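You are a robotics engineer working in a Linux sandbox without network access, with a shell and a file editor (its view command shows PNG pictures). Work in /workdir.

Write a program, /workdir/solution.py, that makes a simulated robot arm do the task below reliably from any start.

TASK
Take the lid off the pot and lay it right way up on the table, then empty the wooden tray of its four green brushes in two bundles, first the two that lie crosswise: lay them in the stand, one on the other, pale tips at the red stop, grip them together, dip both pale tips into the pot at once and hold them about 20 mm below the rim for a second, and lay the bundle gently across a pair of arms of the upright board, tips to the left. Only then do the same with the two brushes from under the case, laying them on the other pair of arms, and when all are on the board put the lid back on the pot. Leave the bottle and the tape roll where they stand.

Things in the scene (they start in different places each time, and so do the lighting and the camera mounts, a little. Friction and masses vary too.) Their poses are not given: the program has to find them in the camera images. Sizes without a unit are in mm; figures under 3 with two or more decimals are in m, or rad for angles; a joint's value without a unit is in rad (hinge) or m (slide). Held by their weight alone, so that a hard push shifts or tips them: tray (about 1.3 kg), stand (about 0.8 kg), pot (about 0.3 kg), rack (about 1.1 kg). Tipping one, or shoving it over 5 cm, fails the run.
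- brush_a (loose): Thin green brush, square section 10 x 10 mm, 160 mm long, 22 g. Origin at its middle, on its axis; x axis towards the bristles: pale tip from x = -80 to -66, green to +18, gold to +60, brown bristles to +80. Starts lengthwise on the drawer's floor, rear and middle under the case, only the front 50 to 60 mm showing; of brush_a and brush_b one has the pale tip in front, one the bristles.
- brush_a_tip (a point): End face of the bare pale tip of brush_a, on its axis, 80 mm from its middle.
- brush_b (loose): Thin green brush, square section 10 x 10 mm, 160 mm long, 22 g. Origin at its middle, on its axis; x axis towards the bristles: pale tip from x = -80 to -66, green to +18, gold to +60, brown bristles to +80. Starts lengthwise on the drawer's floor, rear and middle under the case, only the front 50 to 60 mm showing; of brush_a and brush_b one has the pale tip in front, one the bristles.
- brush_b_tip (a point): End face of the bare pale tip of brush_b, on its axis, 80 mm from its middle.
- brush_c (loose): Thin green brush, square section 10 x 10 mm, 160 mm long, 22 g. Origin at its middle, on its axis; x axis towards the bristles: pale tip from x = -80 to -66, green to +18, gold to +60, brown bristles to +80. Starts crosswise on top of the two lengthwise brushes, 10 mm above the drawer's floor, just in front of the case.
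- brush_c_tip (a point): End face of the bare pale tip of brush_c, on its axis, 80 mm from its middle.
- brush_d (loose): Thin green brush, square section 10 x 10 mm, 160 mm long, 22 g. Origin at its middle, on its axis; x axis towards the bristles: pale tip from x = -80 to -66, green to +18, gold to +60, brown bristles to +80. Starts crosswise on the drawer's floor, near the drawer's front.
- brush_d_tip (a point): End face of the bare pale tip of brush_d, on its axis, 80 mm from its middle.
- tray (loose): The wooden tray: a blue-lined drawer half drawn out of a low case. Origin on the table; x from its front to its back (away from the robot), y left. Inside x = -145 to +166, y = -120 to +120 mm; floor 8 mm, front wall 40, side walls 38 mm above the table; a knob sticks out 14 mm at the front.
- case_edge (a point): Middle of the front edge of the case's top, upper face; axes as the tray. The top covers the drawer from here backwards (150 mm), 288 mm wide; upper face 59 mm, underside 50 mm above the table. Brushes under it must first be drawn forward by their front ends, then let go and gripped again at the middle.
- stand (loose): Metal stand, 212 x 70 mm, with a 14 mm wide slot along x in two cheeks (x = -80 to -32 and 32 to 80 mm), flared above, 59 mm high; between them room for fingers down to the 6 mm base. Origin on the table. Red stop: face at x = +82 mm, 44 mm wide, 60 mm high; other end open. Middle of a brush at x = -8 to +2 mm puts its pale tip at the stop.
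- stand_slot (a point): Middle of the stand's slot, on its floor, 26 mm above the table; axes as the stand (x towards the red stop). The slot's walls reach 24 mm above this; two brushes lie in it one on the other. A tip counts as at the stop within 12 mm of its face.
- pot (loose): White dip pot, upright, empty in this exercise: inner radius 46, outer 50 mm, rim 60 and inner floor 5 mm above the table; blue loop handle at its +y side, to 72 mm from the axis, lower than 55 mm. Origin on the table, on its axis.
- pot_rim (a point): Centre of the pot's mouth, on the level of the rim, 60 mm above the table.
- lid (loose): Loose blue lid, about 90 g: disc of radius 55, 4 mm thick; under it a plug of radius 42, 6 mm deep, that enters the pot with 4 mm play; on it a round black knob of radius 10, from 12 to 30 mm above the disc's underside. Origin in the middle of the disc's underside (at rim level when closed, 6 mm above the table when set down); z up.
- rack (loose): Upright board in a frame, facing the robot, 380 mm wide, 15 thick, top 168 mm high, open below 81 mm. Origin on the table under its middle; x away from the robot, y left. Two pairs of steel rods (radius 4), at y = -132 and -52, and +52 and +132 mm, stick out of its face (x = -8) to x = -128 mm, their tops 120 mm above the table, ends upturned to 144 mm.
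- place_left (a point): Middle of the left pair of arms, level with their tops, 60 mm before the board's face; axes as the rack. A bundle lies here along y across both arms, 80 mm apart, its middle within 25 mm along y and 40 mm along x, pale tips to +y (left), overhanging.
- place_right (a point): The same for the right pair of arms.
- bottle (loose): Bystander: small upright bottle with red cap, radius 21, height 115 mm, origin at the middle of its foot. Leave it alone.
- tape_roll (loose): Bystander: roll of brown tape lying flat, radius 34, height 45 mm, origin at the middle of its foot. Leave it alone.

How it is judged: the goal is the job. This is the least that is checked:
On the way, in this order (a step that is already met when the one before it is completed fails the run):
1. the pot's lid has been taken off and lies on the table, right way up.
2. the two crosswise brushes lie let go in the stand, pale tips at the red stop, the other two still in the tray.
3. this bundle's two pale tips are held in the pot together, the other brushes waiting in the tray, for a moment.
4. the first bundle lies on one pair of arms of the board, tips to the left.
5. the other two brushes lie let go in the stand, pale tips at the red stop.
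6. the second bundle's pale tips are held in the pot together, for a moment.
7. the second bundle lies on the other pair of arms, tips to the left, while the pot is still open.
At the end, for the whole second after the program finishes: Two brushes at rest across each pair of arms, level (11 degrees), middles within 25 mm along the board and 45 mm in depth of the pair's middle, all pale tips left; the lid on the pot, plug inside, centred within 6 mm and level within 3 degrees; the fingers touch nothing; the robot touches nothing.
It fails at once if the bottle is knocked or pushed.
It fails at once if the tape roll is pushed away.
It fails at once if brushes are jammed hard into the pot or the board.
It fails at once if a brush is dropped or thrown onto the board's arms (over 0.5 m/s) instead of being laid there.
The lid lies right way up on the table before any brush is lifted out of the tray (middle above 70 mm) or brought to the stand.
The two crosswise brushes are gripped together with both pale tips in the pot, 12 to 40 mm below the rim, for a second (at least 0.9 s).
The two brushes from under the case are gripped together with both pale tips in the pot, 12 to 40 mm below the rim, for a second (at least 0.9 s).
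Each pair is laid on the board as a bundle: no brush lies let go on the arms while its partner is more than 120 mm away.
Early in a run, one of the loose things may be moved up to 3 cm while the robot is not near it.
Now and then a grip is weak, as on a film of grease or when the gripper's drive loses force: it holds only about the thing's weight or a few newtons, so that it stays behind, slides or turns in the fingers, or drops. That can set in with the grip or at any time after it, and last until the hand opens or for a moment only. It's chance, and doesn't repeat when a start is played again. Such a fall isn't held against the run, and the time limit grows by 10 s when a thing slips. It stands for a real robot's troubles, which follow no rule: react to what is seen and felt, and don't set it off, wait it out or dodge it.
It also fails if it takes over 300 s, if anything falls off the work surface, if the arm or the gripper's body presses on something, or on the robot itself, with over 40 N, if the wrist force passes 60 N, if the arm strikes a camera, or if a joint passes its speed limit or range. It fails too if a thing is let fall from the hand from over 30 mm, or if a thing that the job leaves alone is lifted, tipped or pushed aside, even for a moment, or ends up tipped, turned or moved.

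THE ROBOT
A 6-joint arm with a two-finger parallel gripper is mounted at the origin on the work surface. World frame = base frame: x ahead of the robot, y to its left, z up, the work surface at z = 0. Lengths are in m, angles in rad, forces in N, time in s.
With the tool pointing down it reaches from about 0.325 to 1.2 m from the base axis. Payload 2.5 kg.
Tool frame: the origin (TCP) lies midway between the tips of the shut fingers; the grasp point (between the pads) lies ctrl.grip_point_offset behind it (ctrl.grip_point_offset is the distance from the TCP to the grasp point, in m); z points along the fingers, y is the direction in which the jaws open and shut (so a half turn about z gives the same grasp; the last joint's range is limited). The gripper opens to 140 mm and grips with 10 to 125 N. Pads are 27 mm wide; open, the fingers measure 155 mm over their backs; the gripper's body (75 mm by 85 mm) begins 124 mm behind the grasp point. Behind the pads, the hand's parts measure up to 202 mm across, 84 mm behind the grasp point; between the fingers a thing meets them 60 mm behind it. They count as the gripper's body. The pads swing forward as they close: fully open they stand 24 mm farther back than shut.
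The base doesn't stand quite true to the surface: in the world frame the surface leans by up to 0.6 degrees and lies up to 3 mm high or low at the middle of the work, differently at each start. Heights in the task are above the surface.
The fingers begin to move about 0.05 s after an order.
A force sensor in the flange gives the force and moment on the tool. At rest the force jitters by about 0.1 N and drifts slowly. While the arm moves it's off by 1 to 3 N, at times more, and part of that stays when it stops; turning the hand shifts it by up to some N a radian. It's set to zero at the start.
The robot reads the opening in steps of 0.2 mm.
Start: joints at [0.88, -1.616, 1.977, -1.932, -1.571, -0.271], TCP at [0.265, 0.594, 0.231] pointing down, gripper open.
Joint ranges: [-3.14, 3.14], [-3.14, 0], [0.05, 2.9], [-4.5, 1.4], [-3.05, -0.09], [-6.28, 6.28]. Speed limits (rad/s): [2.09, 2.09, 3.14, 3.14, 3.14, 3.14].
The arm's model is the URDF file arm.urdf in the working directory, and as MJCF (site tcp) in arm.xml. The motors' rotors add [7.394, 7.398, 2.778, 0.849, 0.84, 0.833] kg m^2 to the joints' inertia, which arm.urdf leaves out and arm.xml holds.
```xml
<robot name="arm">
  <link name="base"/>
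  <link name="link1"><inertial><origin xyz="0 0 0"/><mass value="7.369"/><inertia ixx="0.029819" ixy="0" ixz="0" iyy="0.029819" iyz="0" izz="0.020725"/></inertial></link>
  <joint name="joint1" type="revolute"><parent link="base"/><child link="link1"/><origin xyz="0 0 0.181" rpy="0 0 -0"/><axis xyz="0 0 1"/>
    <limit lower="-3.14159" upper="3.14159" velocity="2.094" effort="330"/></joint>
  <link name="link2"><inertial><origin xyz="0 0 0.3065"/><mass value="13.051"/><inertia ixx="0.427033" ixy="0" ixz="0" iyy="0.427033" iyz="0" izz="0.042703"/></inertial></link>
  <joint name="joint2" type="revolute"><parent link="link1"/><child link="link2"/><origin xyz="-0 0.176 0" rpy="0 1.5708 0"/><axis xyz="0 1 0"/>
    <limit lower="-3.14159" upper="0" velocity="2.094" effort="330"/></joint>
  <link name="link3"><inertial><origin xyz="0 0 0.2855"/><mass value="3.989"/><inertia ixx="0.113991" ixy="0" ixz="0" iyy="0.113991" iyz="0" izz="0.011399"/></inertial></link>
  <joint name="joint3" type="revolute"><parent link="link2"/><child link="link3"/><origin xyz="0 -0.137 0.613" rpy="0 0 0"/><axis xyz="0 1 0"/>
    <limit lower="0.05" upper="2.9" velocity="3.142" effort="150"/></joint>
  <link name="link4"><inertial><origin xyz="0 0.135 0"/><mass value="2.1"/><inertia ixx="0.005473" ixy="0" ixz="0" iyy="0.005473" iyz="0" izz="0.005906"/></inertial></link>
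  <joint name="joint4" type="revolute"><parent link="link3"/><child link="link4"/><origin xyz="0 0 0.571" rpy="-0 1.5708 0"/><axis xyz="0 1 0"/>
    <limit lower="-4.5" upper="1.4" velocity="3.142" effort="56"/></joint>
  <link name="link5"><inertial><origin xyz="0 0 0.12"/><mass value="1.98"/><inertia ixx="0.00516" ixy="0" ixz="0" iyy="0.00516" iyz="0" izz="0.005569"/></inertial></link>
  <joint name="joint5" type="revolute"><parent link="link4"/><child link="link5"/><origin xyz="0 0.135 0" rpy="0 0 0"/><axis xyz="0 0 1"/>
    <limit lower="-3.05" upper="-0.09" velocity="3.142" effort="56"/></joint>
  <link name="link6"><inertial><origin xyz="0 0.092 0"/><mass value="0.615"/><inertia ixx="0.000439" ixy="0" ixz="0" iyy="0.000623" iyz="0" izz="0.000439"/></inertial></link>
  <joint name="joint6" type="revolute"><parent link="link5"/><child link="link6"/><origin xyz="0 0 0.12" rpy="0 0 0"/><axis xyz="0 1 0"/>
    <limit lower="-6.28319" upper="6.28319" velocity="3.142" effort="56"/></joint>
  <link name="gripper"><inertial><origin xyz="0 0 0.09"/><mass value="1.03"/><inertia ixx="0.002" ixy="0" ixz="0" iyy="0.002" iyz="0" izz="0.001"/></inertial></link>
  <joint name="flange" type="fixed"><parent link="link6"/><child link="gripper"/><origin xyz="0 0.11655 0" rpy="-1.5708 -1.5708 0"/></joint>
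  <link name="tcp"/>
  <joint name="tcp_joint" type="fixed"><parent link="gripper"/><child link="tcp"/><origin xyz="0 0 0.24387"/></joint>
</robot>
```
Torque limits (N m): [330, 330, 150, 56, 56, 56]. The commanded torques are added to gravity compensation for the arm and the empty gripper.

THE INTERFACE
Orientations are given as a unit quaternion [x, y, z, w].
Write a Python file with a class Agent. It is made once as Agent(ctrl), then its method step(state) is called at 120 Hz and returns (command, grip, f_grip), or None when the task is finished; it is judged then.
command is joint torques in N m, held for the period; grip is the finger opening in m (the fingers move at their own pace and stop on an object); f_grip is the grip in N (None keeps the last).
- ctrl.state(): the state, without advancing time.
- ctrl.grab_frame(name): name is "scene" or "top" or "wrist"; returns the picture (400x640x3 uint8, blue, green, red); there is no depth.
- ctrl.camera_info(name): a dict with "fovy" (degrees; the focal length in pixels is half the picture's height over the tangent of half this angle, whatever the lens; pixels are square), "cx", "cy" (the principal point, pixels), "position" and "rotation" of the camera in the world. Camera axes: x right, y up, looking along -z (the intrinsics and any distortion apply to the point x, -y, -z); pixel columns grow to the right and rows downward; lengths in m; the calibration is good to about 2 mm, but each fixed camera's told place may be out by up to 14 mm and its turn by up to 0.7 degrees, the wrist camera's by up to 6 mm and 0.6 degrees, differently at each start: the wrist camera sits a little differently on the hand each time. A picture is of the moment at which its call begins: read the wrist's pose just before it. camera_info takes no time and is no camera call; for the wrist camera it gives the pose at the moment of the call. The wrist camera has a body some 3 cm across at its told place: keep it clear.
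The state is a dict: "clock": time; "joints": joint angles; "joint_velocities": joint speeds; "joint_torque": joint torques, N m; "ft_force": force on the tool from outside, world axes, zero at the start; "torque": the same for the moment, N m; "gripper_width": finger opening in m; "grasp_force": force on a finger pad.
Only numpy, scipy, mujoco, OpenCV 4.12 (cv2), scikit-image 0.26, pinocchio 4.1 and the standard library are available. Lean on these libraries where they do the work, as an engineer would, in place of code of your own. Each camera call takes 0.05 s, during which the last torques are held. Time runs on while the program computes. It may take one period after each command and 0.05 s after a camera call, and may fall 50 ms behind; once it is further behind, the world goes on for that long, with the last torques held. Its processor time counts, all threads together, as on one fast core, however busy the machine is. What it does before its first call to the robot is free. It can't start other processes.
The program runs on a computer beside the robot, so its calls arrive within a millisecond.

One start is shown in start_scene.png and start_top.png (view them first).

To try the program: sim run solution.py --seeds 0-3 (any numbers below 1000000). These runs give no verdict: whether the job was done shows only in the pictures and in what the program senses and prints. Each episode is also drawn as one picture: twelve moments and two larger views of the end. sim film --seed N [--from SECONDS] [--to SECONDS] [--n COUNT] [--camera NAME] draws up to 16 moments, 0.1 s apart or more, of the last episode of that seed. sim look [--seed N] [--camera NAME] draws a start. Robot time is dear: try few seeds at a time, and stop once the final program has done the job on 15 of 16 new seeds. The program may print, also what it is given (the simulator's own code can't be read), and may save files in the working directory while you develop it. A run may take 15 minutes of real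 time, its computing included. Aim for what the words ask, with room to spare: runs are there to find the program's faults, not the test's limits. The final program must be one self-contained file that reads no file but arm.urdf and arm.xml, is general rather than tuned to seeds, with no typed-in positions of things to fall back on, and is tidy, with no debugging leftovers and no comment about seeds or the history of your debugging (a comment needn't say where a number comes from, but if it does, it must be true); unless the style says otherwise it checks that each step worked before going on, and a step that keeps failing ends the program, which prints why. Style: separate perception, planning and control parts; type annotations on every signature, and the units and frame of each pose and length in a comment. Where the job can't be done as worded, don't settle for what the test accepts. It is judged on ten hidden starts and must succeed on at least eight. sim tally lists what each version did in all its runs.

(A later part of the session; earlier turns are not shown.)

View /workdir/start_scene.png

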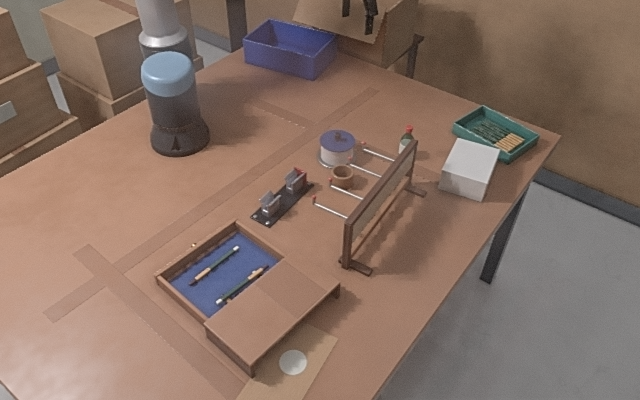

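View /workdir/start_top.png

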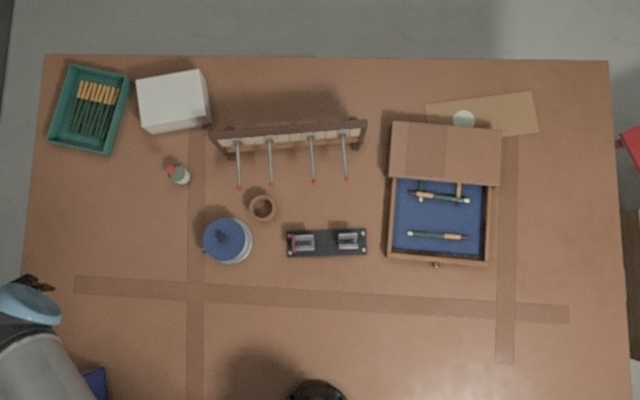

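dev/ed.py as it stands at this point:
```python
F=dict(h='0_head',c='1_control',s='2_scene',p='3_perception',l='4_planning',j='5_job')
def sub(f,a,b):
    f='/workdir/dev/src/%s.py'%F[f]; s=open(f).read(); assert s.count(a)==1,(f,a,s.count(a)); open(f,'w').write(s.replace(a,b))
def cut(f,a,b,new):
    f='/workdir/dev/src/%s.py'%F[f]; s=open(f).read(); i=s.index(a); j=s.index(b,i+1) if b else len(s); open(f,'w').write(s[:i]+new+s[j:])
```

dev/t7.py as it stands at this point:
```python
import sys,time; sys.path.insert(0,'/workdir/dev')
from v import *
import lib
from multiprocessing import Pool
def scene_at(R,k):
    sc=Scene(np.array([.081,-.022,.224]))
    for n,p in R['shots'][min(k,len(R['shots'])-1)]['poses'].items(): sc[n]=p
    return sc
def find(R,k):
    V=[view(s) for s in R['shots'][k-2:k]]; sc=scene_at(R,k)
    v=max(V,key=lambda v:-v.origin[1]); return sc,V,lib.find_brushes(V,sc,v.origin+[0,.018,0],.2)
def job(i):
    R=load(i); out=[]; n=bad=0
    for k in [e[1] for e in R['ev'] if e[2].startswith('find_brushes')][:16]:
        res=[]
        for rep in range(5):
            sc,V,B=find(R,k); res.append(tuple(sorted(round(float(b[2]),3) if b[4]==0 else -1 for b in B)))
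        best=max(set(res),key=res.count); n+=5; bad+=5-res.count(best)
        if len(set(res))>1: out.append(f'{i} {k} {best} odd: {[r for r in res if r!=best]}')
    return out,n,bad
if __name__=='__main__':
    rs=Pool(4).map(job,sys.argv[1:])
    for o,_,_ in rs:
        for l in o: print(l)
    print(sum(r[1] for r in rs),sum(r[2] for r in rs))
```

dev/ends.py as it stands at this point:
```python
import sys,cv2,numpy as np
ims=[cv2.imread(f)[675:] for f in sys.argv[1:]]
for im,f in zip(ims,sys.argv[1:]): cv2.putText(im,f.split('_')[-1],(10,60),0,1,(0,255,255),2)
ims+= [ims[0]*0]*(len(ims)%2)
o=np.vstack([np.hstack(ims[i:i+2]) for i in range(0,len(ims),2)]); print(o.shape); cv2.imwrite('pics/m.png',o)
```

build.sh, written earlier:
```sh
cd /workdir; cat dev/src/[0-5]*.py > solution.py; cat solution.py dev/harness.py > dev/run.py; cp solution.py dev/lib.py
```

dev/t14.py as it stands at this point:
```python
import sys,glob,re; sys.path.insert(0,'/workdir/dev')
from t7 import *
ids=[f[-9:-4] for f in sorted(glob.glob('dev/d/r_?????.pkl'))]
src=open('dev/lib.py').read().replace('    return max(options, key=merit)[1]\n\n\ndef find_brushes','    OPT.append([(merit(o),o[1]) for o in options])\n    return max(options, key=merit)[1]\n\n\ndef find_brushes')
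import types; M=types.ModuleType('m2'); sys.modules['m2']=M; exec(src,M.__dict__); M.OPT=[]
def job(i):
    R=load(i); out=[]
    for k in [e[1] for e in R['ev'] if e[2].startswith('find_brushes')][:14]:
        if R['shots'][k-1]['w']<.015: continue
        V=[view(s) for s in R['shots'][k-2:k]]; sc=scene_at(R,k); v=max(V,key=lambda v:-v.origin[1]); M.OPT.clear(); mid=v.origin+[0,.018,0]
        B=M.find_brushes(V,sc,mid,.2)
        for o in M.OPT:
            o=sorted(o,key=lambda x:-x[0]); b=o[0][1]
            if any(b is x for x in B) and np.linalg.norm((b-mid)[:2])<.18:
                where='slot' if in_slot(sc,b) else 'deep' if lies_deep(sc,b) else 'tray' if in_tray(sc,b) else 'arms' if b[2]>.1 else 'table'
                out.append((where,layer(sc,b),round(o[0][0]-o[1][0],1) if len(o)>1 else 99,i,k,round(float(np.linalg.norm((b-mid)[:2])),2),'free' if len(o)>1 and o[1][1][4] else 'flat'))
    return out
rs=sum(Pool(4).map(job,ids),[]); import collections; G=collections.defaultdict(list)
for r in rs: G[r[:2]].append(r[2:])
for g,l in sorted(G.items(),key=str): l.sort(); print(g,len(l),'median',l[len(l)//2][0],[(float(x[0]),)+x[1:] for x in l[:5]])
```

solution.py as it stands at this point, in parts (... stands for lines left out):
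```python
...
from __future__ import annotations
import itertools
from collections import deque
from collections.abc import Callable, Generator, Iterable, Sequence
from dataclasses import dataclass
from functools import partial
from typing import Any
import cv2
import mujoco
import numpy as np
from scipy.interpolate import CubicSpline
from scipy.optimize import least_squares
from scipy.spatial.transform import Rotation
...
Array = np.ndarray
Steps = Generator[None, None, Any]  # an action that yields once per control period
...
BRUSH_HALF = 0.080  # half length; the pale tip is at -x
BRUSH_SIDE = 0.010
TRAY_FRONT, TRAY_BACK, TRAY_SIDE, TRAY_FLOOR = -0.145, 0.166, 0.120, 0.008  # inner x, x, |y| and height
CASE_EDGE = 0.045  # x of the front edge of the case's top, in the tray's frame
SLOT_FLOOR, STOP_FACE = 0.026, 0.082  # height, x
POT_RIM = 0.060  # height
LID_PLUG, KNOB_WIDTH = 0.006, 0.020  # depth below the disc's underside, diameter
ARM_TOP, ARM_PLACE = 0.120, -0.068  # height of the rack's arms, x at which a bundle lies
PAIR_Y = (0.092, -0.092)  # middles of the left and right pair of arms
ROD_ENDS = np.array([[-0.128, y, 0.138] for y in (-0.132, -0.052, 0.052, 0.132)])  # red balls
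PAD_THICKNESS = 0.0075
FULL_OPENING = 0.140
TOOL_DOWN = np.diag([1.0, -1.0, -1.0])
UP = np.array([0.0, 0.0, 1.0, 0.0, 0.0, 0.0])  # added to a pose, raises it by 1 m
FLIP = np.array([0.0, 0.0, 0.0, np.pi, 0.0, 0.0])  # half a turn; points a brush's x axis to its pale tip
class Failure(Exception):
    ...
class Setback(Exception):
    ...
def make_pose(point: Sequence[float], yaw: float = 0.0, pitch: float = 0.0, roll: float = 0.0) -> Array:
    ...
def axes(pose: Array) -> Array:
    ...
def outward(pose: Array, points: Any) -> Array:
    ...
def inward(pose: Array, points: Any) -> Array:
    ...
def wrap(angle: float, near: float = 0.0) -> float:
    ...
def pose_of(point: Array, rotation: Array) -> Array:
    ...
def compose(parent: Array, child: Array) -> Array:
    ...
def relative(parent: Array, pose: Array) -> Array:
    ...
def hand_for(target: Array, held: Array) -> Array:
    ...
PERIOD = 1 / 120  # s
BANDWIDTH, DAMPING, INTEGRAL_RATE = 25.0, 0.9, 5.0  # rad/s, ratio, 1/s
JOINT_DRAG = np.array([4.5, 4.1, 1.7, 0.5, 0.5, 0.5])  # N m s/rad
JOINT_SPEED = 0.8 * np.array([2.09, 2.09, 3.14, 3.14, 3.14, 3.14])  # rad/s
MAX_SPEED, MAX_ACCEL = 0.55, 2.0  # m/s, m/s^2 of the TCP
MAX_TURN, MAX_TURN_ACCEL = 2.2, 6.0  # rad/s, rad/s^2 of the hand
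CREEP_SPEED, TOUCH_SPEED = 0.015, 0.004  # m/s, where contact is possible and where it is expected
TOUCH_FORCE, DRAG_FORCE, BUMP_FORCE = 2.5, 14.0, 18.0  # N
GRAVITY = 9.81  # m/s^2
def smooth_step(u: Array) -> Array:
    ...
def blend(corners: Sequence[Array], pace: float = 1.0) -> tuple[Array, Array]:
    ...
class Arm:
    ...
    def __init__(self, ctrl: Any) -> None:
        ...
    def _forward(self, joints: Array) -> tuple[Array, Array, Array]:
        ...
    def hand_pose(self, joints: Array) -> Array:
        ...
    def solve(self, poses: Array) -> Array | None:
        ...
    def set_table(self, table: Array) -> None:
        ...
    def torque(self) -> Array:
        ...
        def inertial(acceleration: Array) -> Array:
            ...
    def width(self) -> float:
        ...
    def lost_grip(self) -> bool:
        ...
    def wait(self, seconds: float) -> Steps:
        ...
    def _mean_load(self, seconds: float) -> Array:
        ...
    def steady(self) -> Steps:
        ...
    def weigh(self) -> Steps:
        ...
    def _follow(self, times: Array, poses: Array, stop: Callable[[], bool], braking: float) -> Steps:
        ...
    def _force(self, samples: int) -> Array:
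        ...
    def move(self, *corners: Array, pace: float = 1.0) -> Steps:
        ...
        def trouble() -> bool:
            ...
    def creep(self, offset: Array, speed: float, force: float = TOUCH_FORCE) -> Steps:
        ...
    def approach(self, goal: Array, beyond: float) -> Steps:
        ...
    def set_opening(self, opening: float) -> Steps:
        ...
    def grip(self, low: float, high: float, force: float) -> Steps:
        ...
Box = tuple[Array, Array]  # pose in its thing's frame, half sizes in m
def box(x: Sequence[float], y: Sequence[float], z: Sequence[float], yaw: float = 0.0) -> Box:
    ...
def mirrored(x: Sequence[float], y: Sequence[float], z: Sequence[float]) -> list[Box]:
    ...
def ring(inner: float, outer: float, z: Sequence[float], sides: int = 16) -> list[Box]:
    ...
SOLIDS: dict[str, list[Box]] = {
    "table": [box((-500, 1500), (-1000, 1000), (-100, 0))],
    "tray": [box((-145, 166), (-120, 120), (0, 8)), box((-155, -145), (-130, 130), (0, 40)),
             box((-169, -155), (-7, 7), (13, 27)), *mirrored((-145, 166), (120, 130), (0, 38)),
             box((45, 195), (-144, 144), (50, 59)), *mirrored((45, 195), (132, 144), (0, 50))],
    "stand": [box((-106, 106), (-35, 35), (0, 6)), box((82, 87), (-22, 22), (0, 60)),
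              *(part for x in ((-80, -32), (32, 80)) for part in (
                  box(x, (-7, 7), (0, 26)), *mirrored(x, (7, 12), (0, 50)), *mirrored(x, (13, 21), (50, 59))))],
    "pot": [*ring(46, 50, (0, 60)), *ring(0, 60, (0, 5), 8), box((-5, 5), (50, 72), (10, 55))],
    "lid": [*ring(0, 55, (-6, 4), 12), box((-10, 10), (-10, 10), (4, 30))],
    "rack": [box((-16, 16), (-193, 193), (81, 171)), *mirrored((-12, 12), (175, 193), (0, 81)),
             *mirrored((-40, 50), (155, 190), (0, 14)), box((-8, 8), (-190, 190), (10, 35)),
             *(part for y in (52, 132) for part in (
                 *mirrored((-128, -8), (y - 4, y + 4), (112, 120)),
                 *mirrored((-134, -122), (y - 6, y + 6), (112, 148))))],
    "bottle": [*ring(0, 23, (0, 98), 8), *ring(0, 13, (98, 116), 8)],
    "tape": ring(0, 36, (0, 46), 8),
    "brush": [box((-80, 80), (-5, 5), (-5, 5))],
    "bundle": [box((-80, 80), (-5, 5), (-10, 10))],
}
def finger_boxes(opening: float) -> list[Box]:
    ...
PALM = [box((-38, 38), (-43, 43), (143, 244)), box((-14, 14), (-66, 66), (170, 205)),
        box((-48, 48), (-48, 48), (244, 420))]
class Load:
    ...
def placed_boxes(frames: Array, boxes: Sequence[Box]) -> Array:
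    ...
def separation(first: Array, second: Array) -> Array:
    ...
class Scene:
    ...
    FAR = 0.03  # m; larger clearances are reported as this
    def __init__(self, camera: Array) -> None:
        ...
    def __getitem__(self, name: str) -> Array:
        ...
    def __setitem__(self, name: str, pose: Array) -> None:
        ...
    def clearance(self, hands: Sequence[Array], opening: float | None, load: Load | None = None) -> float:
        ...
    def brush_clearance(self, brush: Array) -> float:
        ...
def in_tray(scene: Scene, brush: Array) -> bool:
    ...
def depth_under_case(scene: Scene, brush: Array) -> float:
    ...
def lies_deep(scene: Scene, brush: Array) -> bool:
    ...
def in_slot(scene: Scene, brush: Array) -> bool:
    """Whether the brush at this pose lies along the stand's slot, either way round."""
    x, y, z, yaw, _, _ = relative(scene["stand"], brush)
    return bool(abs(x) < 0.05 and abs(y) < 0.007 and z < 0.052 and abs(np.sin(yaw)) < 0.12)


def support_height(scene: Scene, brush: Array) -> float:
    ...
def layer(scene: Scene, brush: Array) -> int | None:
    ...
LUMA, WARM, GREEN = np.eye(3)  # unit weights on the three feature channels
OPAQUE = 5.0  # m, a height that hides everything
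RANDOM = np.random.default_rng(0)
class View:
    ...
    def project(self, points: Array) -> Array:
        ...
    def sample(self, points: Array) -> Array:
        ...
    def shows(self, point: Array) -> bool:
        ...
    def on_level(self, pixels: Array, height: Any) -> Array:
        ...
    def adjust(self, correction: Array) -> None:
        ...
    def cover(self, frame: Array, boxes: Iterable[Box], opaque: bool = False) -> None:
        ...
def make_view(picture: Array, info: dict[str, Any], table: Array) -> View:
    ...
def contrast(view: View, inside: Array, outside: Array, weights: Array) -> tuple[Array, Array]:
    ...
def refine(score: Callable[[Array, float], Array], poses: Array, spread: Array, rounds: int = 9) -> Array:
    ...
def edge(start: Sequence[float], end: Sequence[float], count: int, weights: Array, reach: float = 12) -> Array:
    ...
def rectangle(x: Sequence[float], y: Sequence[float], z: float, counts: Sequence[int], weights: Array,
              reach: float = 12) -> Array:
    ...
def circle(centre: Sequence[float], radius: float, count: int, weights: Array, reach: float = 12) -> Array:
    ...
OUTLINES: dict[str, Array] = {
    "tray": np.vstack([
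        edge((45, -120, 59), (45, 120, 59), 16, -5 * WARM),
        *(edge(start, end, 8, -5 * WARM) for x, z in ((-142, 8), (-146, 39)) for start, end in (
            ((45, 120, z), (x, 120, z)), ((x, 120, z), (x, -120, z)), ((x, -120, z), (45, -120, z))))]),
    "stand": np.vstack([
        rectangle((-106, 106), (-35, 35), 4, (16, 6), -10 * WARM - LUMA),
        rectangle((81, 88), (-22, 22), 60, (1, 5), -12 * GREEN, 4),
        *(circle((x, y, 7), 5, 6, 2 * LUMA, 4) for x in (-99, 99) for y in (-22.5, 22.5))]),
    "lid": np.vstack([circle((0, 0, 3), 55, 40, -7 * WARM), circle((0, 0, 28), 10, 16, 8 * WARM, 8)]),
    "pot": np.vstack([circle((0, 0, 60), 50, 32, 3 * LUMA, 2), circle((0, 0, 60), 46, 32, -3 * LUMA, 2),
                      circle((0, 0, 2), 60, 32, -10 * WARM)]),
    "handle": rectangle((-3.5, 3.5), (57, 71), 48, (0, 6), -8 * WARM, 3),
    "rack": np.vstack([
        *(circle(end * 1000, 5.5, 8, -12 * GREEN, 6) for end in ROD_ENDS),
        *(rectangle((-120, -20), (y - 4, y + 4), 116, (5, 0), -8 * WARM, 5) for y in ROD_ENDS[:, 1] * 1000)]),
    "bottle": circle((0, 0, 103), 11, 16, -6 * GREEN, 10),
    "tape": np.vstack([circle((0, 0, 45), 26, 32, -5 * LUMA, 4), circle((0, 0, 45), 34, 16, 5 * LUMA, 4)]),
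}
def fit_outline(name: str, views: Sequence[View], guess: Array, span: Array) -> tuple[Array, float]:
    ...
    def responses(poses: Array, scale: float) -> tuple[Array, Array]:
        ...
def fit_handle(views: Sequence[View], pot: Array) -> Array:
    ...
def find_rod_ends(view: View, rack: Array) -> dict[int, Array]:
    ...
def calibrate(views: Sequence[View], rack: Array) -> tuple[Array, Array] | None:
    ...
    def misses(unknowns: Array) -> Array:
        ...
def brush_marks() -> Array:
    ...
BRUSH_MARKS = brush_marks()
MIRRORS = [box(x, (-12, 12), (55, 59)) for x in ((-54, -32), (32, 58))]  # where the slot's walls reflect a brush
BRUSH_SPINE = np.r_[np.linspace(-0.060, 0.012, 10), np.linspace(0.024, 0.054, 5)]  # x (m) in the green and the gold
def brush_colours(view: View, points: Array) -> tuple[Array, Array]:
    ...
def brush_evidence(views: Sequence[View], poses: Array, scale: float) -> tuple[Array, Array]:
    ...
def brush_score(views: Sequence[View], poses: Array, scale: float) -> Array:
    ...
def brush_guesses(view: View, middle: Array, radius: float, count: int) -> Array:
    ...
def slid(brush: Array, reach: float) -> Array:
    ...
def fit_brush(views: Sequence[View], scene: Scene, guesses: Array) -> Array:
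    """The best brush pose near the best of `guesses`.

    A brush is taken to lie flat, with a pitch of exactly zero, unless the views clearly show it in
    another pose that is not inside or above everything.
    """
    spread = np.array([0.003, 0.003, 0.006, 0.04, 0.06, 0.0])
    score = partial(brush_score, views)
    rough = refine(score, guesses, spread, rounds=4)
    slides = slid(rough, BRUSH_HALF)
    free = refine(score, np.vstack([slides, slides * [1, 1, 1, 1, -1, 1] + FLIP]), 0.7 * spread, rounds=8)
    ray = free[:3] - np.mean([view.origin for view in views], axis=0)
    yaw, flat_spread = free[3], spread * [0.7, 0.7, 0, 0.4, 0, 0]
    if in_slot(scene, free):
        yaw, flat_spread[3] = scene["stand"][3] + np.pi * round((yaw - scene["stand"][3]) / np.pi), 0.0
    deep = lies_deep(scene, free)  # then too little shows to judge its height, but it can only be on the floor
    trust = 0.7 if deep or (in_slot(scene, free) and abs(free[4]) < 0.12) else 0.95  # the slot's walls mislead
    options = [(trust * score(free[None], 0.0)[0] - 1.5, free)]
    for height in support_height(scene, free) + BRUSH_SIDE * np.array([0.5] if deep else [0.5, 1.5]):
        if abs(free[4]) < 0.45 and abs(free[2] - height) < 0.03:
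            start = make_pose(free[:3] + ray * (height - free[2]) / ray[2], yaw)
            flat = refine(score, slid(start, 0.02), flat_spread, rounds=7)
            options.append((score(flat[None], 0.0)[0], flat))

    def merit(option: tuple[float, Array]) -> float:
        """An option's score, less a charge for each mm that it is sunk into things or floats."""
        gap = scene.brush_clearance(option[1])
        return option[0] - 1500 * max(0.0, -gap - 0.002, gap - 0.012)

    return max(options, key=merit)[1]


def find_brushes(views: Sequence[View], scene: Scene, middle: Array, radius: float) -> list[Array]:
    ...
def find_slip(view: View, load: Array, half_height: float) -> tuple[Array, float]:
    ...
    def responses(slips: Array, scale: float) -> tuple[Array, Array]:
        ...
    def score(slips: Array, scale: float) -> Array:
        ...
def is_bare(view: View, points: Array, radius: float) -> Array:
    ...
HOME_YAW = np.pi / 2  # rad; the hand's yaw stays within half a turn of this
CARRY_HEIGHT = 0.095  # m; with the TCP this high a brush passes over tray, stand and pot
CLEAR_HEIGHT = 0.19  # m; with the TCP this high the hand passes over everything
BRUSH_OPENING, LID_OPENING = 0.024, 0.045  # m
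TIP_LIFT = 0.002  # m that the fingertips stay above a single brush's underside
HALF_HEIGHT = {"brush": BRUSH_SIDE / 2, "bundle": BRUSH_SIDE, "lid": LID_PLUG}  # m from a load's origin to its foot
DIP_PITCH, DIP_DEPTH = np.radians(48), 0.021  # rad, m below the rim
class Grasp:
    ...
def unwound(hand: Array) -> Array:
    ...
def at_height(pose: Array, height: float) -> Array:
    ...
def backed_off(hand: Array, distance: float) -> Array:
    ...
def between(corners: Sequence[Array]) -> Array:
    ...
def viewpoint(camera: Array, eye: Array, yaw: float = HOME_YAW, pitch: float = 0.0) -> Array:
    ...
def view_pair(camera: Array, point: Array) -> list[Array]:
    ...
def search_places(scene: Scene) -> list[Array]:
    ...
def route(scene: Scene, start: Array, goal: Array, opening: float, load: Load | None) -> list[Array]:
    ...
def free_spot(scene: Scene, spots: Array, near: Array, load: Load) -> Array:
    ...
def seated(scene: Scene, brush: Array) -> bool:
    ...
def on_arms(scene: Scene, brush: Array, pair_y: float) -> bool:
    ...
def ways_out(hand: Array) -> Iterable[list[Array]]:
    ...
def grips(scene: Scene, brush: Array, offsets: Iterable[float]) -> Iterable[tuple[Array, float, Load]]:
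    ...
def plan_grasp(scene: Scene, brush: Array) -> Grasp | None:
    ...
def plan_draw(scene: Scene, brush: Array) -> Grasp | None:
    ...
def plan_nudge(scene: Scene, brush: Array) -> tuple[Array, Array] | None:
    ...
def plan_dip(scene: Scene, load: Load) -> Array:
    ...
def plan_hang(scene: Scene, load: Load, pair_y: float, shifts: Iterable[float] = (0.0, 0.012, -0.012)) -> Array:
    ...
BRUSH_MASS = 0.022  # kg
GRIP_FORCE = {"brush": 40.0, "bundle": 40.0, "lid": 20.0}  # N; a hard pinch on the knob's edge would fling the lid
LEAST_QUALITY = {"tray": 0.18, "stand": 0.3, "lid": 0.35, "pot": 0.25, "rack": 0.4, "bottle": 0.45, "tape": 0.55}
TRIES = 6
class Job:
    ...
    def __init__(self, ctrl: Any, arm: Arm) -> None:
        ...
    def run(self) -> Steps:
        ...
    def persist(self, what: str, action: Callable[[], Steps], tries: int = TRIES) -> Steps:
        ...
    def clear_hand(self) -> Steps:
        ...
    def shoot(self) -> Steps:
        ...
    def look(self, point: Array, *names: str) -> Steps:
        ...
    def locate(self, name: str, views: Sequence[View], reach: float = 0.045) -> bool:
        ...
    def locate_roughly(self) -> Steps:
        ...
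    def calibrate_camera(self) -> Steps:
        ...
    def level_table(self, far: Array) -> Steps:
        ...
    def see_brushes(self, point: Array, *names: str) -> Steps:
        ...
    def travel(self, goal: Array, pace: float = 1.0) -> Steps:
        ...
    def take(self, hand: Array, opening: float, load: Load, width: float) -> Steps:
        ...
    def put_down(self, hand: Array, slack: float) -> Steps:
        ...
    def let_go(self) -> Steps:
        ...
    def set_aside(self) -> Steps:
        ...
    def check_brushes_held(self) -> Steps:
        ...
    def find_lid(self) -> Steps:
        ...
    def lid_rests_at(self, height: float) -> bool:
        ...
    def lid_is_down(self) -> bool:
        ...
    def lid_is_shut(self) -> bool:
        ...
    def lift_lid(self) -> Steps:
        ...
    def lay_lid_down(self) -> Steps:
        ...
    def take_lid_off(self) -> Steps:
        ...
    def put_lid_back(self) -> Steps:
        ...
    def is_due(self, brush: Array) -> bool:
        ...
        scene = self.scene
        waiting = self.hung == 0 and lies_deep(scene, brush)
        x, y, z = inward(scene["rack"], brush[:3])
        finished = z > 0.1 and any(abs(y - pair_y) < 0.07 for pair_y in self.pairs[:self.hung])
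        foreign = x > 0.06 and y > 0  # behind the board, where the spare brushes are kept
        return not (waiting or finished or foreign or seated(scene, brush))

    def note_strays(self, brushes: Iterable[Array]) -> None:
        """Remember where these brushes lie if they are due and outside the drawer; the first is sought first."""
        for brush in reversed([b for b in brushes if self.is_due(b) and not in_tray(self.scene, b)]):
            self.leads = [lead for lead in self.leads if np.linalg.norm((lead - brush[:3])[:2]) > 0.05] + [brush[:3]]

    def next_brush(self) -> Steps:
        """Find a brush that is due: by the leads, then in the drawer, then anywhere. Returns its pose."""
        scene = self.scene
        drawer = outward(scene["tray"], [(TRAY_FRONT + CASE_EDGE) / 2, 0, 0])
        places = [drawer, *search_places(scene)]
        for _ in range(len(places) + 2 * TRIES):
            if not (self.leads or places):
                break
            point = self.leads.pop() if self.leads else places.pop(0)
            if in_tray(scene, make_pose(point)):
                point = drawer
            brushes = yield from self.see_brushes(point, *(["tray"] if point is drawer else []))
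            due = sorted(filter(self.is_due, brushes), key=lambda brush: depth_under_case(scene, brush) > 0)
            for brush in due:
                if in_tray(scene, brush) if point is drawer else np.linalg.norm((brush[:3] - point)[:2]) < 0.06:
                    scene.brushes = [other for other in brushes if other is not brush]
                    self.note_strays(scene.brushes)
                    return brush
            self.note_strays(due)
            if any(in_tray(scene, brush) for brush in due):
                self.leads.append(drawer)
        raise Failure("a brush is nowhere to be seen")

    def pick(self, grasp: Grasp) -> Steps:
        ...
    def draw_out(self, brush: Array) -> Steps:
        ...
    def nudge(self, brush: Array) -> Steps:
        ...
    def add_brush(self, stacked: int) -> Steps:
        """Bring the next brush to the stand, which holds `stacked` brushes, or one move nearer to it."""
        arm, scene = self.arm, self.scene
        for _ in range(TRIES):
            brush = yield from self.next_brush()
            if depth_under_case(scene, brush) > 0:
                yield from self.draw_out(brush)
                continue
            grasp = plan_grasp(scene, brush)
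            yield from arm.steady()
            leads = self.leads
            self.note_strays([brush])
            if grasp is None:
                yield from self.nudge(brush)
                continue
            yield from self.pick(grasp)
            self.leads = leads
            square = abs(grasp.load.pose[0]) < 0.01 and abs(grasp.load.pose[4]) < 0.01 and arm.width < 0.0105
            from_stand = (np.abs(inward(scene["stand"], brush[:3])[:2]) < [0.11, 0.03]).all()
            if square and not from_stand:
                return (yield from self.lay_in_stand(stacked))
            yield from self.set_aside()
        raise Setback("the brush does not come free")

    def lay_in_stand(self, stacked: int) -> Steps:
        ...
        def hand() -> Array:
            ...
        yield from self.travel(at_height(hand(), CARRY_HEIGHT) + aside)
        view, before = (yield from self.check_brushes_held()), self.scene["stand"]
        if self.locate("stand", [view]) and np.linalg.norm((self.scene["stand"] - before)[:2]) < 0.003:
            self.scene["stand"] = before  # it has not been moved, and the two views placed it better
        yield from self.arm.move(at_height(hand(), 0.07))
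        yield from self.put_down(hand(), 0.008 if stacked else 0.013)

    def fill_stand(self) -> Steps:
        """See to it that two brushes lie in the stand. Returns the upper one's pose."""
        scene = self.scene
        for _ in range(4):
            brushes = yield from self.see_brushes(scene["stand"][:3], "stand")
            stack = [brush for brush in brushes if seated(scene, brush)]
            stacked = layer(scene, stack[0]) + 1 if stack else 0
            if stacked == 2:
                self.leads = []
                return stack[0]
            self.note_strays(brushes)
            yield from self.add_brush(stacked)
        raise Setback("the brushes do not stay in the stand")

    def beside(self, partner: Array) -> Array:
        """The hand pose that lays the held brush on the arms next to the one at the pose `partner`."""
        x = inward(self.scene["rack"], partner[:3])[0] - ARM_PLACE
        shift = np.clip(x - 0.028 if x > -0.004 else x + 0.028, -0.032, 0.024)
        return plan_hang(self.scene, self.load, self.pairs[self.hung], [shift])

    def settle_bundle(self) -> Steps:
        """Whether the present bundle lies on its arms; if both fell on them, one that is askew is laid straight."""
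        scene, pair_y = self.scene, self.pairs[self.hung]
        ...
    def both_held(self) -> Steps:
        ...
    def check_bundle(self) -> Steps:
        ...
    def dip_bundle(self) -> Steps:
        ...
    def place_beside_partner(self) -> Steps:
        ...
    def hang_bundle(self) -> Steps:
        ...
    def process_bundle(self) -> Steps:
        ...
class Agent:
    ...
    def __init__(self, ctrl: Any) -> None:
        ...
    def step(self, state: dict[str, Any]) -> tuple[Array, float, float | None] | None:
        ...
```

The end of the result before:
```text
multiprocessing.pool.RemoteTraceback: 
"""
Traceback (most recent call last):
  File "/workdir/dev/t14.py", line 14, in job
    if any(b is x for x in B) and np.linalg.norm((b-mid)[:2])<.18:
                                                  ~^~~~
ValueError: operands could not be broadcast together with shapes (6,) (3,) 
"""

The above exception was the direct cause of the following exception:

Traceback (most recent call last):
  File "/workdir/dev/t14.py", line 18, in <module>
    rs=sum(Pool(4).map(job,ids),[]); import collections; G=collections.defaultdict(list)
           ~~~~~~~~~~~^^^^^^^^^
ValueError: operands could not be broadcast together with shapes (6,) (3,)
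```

```bash
cd /workdir && sed -i 's/(b-mid)/(b[:3]-mid)/g' dev/t14.py; OMP_NUM_THREADS=1 OPENBLAS_NUM_THREADS=1 python3 dev/t14.py
```

```text
('arms', 0) 8 median 5.6 [(3.8, '61772', 47, 0.08, 'free'), (4.2, '61772', 43, 0.04, 'free'), (5.5, '57412', 42, 0.02, 'free'), (5.5, '61772', 43, 0.03, 'free'), (5.6, '57412', 42, 0.05, 'free')]
('arms', 1) 11 median 3.4 [(1.8, '58984', 34, 0.01, 'free'), (2.6, '68129', 34, 0.01, 'free'), (2.7, '35703', 60, 0.01, 'free'), (2.9, '74731', 56, 0.01, 'free'), (3.0, '35703', 34, 0.01, 'free')]
('deep', 0) 96 median 15.4 [(6.5, '05239', 38, 0.12, 'free'), (6.6, '05239', 49, 0.12, 'free'), (6.7, '05239', 16, 0.12, 'free'), (6.8, '05239', 45, 0.12, 'free'), (7.2, '05239', 40, 0.12, 'free')]
('slot', 0) 34 median 13.5 [(8.9, '07683', 45, 0.01, 'flat'), (9.0, '49834', 31, 0.01, 'free'), (9.4, '20563', 26, 0.15, 'flat'), (9.7, '07683', 25, 0.01, 'flat'), (10.4, '08469', 25, 0.02, 'flat')]
('slot', 1) 23 median 12.1 [(1.3, '05239', 24, 0.01, 'free'), (6.0, '61772', 34, 0.01, 'flat'), (8.2, '35703', 24, 0.02, 'free'), (8.4, '07683', 32, 0.02, 'free'), (8.5, '19692', 31, 0.02, 'flat')]
('table', 0) 18 median 5.8 [(5.0, '19692', 46, 0.02, 'free'), (5.3, '08469', 22, 0.02, 'free'), (5.4, '61772', 22, 0.01, 'free'), (5.5, '49834', 33, 0.01, 'free'), (5.7, '60367', 46, 0.02, 'free')]
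('table', 1) 6 median 5.6 [(4.7, '19692', 41, 0.02, 'free'), (5.2, '43220', 34, 0.02, 'free'), (5.5, '60367', 59, 0.02, 'free'), (5.6, '43220', 52, 0.02, 'free'), (5.7, '60367', 41, 0.02, 'free')]
('table', None) 4 median 31.6 [(1.2, '37036', 22, 0.01, 'flat'), (28.7, '37036', 41, 0.01, 'flat'), (31.6, '37036', 39, 0.12, 'flat'), (99.0, '07683', 47, 0.03, 'flat')]
('tray', 0) 50 median 6.2 [(4.9, '07683', 20, 0.17, 'flat'), (5.3, '07683', 20, 0.1, 'free'), (5.4, '05239', 40, 0.04, 'free'), (5.8, '08469', 27, 0.05, 'free'), (5.8, '19692', 28, 0.06, 'free')]
('tray', 1) 16 median 5.9 [(5.4, '60367', 23, 0.04, 'free'), (5.5, '49834', 16, 0.04, 'free'), (5.7, '37036', 18, 0.05, 'free'), (5.7, '68129', 16, 0.04, 'free'), (5.8, '07683', 16, 0.04, 'free')]
('tray', None) 2 median 12.2 [(10.3, '61772', 20, 0.05, 'flat'), (12.2, '08469', 20, 0.07, 'flat')]
```

```bash
cd /workdir && python3 - <<'E'
import sys; sys.path.insert(0,'dev')
from ed import *
sub('p','''    trust = 0.7 if deep or (in_slot(scene, free) and abs(free[4]) < 0.12) else 0.95  # the slot's walls mislead
''','''    stackable = support_height(scene, free) >= SLOT_FLOOR and abs(free[4]) < 0.12  # a brush below it would mislead
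    trust = 0.7 if deep or stackable else 0.95
''')
E
sh dev/build.sh; OMP_NUM_THREADS=1 OPENBLAS_NUM_THREADS=1 python3 dev/t14.py | grep -E "arms|slot"
cat > dev/t15.py <<'E'
import sys,glob,re; sys.path.insert(0,'/workdir/dev')
exec(open('dev/t14.py').read().split('def job')[0])
for i,k in (('05239',24),('43220',42),('61772',34)):
  R=load(i)
  for rep in range(6):
    V=[view(s) for s in R['shots'][k-2:k]]; sc=scene_at(R,k); v=max(V,key=lambda v:-v.origin[1]); M.OPT.clear(); mid=v.origin+[0,.018,0]
    B=M.find_brushes(V,sc,mid,.2); print(i,[(round(float(m),1),str(relative(sc['stand'],p)[:5].round(3))) for m,p in M.OPT[0]])
E
OMP_NUM_THREADS=1 python3 dev/t15.py
```

```text
('arms', 0) 8 median 26.2 [(18.5, '61772', 43, 0.04, 'flat'), (19.6, '61772', 47, 0.08, 'flat'), (20.8, '61772', 47, 0.01, 'flat'), (25.4, '61772', 43, 0.03, 'flat'), (26.2, '57412', 42, 0.05, 'free')]
('arms', 1) 11 median 13.0 [(11.5, '27925', 60, 0.01, 'flat'), (12.0, '74731', 56, 0.01, 'flat'), (12.3, '35703', 60, 0.01, 'flat'), (12.3, '58984', 34, 0.01, 'flat'), (12.5, '08469', 40, 0.01, 'flat')]
('slot', 0) 34 median 13.6 [(8.9, '07683', 45, 0.01, 'flat'), (9.0, '49834', 31, 0.01, 'free'), (9.4, '20563', 26, 0.15, 'flat'), (9.7, '07683', 25, 0.01, 'flat'), (10.4, '08469', 25, 0.02, 'flat')]
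('slot', 1) 23 median 12.1 [(1.3, '05239', 24, 0.01, 'free'), (6.1, '61772', 34, 0.01, 'flat'), (8.2, '35703', 24, 0.02, 'free'), (8.4, '07683', 32, 0.02, 'free'), (8.5, '19692', 31, 0.02, 'flat')]
05239 [(35.9, '[-0.001 -0.     0.039 -3.129 -0.079]'), (45.6, '[-0.001  0.001  0.031 -3.142  0.   ]'), (50.3, '[-0.001 -0.001  0.041 -3.142  0.   ]')]
05239 [(36.0, '[-0.001  0.     0.039 -3.13  -0.064]'), (45.6, '[-0.001  0.001  0.031 -3.142  0.   ]'), (50.4, '[-0.001 -0.001  0.041 -3.142  0.   ]')]
05239 [(35.9, '[-0.001  0.     0.039 -3.131 -0.079]'), (45.6, '[-0.001  0.001  0.031 -3.142  0.   ]'), (50.4, '[-0.001 -0.001  0.041 -3.142  0.   ]')]
05239 [(35.8, '[-0.001 -0.     0.04  -3.128 -0.062]'), (45.6, '[-0.001  0.001  0.031 -3.142  0.   ]'), (50.4, '[-0.001 -0.001  0.041 -3.142  0.   ]')]
05239 [(36.0, '[-0.001 -0.     0.04  -3.127 -0.066]'), (45.6, '[-0.001  0.001  0.031 -3.142  0.   ]'), (50.3, '[-0.001 -0.001  0.041 -3.142  0.   ]')]
05239 [(35.7, '[-0.001 -0.     0.041 -3.126 -0.077]'), (45.6, '[-0.001  0.001  0.031 -3.142  0.   ]'), (50.3, '[-0.001 -0.001  0.041 -3.142  0.   ]')]
43220 [(40.6, '[-0.001 -0.001  0.048 -3.135  0.009]'), (45.7, '[-0.002  0.002  0.031 -3.142  0.   ]'), (57.7, '[-0.002  0.     0.041 -3.142  0.   ]')]
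43220 [(41.2, '[-0.001 -0.     0.047 -3.137  0.   ]'), (45.7, '[-0.002  0.002  0.031 -3.142  0.   ]'), (57.7, '[-0.002  0.     0.041 -3.142  0.   ]')]
43220 [(40.8, '[-0.002 -0.     0.046 -3.136  0.036]'), (45.7, '[-0.002  0.002  0.031 -3.142  0.   ]'), (57.7, '[-0.002  0.     0.041 -3.142  0.   ]')]
43220 [(40.4, '[-0.001 -0.     0.046 -3.133  0.03 ]'), (45.7, '[-0.002  0.002  0.031 -3.142  0.   ]'), (57.7, '[-0.002  0.     0.041 -3.142  0.   ]')]
43220 [(41.1, '[-0.001 -0.001  0.047 -3.136 -0.   ]'), (45.7, '[-0.002  0.002  0.031 -3.142  0.   ]'), (57.7, '[-0.001  0.     0.041 -3.142  0.   ]')]
43220 [(40.8, '[-0.001 -0.001  0.047 -3.136 -0.001]'), (45.7, '[-0.002  0.002  0.031 -3.142  0.   ]'), (57.7, '[-0.002  0.     0.041 -3.142  0.   ]')]
61772 [(36.5, '[-0.004 -0.001  0.047  3.137 -0.   ]'), (41.6, '[-0.004  0.001  0.031 -3.142  0.   ]'), (47.7, '[-0.004 -0.     0.041 -3.142  0.   ]')]
61772 [(36.4, '[-0.004 -0.001  0.047 -3.139 -0.   ]'), (41.7, '[-0.004  0.001  0.031 -3.142  0.   ]'), (47.7, '[-0.004 -0.     0.041 -3.142  0.   ]')]
61772 [(35.9, '[-0.004 -0.001  0.046  3.139  0.034]'), (41.7, '[-0.004  0.001  0.031 -3.142  0.   ]'), (47.7, '[-0.004 -0.     0.041 -3.142  0.   ]')]
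61772 [(36.5, '[-0.005 -0.001  0.047  3.141 -0.   ]'), (41.7, '[-0.004  0.001  0.031 -3.142  0.   ]'), (47.7, '[-0.004 -0.     0.041 -3.142  0.   ]')]
61772 [(35.4, '[-0.005 -0.001  0.046 -3.136  0.031]'), (41.7, '[-0.004  0.002  0.031 -3.142  0.   ]'), (47.7, '[-0.004 -0.     0.041 -3.142  0.   ]')]
61772 [(36.5, '[-0.004 -0.001  0.047  3.137  0.   ]'), (41.7, '[-0.004  0.001  0.031 -3.142  0.   ]'), (47.7, '[-0.004 -0.     0.041 -3.142  0.   ]')]
```

```bash
cd /workdir && python3 - <<'E'
import sys; sys.path.insert(0,'dev')
from ed import *
sub('s','z < 0.052 and','z < 0.06 and')
cut('j','    def fill_stand','    def beside','''    def fill_stand(self) -> Steps:
        """See to it that two brushes lie in the stand. Returns the upper one's pose."""
        scene, counted = self.scene, 0
        for _ in range(4):
            brushes = yield from self.see_brushes(scene["stand"][:3], "stand")
            stack = [brush for brush in brushes if seated(scene, brush)]
            stacked = layer(scene, stack[0]) + 1 if stack else 0
            if stack and not any(map(self.is_stray, brushes)):
                stacked = max(stacked, counted)  # the upper brush hides the lower one
            if stacked == 2:
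                self.leads = []
                return stack[0]
            self.note_strays(brushes)
            yield from self.add_brush(stacked)
            counted = stacked + 1
        raise Setback("the brushes do not stay in the stand")

''')
cut('j','    def note_strays','            self.leads = [lead for','''    def is_stray(self, brush: Array) -> bool:
        """Whether the brush at this pose is due and outside the drawer."""
        return self.is_due(brush) and not in_tray(self.scene, brush)

    def note_strays(self, brushes: Sequence[Array]) -> None:
        """Remember where the strays among these brush poses lie; the first is sought first."""
        for brush in filter(self.is_stray, reversed(brushes)):
''')
sub('j','''which holds `stacked` brushes, or one move nearer to it."""''','''which holds `stacked` brushes, freeing it first if need be."""''')
E
sh dev/build.sh; awk 'length>120{print FNR}' solution.py; grep -n "note_strays" solution.py; OMP_NUM_THREADS=1 OPENBLAS_NUM_THREADS=1 python3 dev/t14.py | grep -E "slot"; OMP_NUM_THREADS=1 OPENBLAS_NUM_THREADS=1 python3 dev/t7.py 68129 05239 43220 19692; sed -n '/^def fit_brush/,/^def find_brushes/p' solution.py
```

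```text
1415:    def note_strays(self, brushes: Sequence[Array]) -> None:
1436:                    self.note_strays(scene.brushes)
1438:            self.note_strays(due)
1483:            self.note_strays([brush])
1524:            self.note_strays(brushes)
1554:        self.note_strays(brushes)
('slot', 0) 34 median 13.5 [(8.9, '07683', 45, 0.01, 'flat'), (9.0, '49834', 31, 0.01, 'free'), (9.4, '20563', 26, 0.15, 'flat'), (9.7, '07683', 25, 0.01, 'flat'), (10.4, '08469', 25, 0.02, 'flat')]
('slot', 1) 23 median 12.1 [(1.3, '05239', 24, 0.01, 'free'), (6.0, '61772', 34, 0.01, 'flat'), (8.2, '35703', 24, 0.02, 'free'), (8.4, '07683', 32, 0.02, 'free'), (8.5, '19692', 31, 0.02, 'flat')]
68129 16 (0.013, 0.013, 0.023) odd: [(0.013, 0.013, 0.013, 0.023), (0.013, 0.013, 0.013, 0.023)]
05239 16 (0.013, 0.013, 0.013, 0.023) odd: [(0.013, 0.013, 0.023)]
43220 16 (0.013, 0.013, 0.013, 0.023) odd: [(0.013, 0.013, 0.023), (0.013, 0.013, 0.023)]
43220 37 (0.031,) odd: [()]
19692 23 (0.013, 0.013, 0.013, 0.023) odd: [(0.013, 0.013, 0.023), (0.013, 0.013, 0.023)]
275 8
def fit_brush(views: Sequence[View], scene: Scene, guesses: Array) -> Array:
    """The best brush pose near the best of `guesses`.

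    A brush is taken to lie flat, with a pitch of exactly zero, unless the views clearly show it in
    another pose that is not inside or above everything.
    """
    spread = np.array([0.003, 0.003, 0.006, 0.04, 0.06, 0.0])
    score = partial(brush_score, views)
    rough = refine(score, guesses, spread, rounds=4)
    slides = slid(rough, BRUSH_HALF)
    free = refine(score, np.vstack([slides, slides * [1, 1, 1, 1, -1, 1] + FLIP]), 0.7 * spread, rounds=8)
    ray = free[:3] - np.mean([view.origin for view in views], axis=0)
    yaw, flat_spread = free[3], spread * [0.7, 0.7, 0, 0.4, 0, 0]
    if in_slot(scene, free):
        yaw, flat_spread[3] = scene["stand"][3] + np.pi * round((yaw - scene["stand"][3]) / np.pi), 0.0
    deep = lies_deep(scene, free)  # then too little shows to judge its height, but it can only be on the floor
    stackable = support_height(scene, free) >= SLOT_FLOOR and abs(free[4]) < 0.12  # a brush below it would mislead
    trust = 0.7 if deep or stackable else 0.95
    options = [(trust * score(free[None], 0.0)[0] - 1.5, free)]
    for height in support_height(scene, free) + BRUSH_SIDE * np.array([0.5] if deep else [0.5, 1.5]):
        if abs(free[4]) < 0.45 and abs(free[2] - height) < 0.03:
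            start = make_pose(free[:3] + ray * (height - free[2]) / ray[2], yaw)
            flat = refine(score, slid(start, 0.02), flat_spread, rounds=7)
            options.append((score(flat[None], 0.0)[0], flat))

    def merit(option: tuple[float, Array]) -> float:
        """An option's score, less a charge for each mm that it is sunk into things or floats."""
        gap = scene.brush_clearance(option[1])
        return option[0] - 1500 * max(0.0, -gap - 0.002, gap - 0.012)

    return max(options, key=merit)[1]


def find_brushes(views: Sequence[View], scene: Scene, middle: Array, radius: float) -> list[Array]:
```

```bash
cd /workdir && python3 - <<'E'
import sys; sys.path.insert(0,'dev')
from ed import *
sub('p','SLOT_FLOOR and abs(free[4]) < 0.12','SLOT_FLOOR and abs(free[4]) < 0.18')
E
sh dev/build.sh; cat > dev/t16.py <<'E'
import sys,glob,re; sys.path.insert(0,'/workdir/dev')
exec(open('dev/t14.py').read().split('def job')[0])
def job(i):
    R=load(i); out=[]; n=0
    for k in [e[1] for e in R['ev'] if e[2].startswith('find_brushes')][:16]:
        res=[]
        for rep in range(int(sys.argv[1])):
            V=[view(s) for s in R['shots'][k-2:k]]; sc=scene_at(R,k); v=max(V,key=lambda v:-v.origin[1]); M.OPT.clear(); mid=v.origin+[0,.018,0]
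            if np.linalg.norm((mid-sc['stand'][:3])[:2])>.03 or R['shots'][k-1]['w']<.015: break
            B=M.find_brushes(V,sc,mid,.2); key=tuple(layer(sc,b) if seated(sc,b) else -1 for b in B if np.linalg.norm((b[:3]-mid)[:2])<.1)
            res.append((key,[(round(float(m),1),str(relative(sc['stand'],p)[:5].round(3))) for m,p in (M.OPT or [[]])[0]]))
        if res:
            keys=[r[0] for r in res]; best=max(set(keys),key=keys.count); n+=len(res)*bool(best)
            out+=[f'{i} {k} {best} odd {r}' for r in res if r[0]!=best]
    return out,n
rs=Pool(4).map(job,ids,1)
for o,_ in rs:
    for l in o: print(l)
print(sum(r[1] for r in rs))
E
time OMP_NUM_THREADS=1 OPENBLAS_NUM_THREADS=1 python3 dev/t16.py 20
```

```text
1260

real	3m9.580s
user	10m50.514s
sys	0m1.153s
```

```bash
cd /workdir && python3 - <<'E'
import sys; sys.path.insert(0,'dev')
from ed import *
sub('j','raise Failure("a brush is nowhere to be seen")','raise Setback("a brush is nowhere to be seen")')
E
sh dev/build.sh; md5sum solution.py; sim run solution.py --seeds 300-303; python3 dev/ends.py $(ls pics/film_*_30[0-3].png); sim tally | tail -1
```

View /workdir/pics/m.png

```text
2dcb3e28b254aab93f12995a38c98f36  solution.py
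seed 300: ran (154.53 s, 4.92 s of it while the program computed)
  peaks (forces smoothed over 0.04 s; joint_speed as a share of its limit): {'wrist_N': 10.57, 'joint_speed': 0.81}
seed 301: ran (152.02 s, 5.15 s of it while the program computed)
  peaks (forces smoothed over 0.04 s; joint_speed as a share of its limit): {'wrist_N': 11.52, 'joint_speed': 0.8}
seed 302: ran (174.1 s, 5.06 s of it while the program computed)
  peaks (forces smoothed over 0.04 s; joint_speed as a share of its limit): {'wrist_N': 11.39, 'joint_speed': 0.8}
  printed:
    11.8 s: trying to calibrate the wrist camera: the views of the rack disagree
    35.3 s: trying to take the lid off: it slipped out of the fingers
seed 303: ran (153.59 s, 5.08 s of it while the program computed)
  peaks (forces smoothed over 0.04 s; joint_speed as a share of its limit): {'wrist_N': 12.24, 'joint_speed': 0.8}
seed 300 drawn, picture: /workdir/pics/film_61_300.png
seed 301 drawn, picture: /workdir/pics/film_61_301.png
seed 302 drawn, picture: /workdir/pics/film_61_302.png
seed 303 drawn, picture: /workdir/pics/film_61_303.png
4 run
(900, 2400, 3)
version 19, solution.py as it stands: 4 runs, on seeds 300-303; peak wrist force 12 N, highest fall 2 mm, largest shift of a thing to be left alone 0 mm
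```

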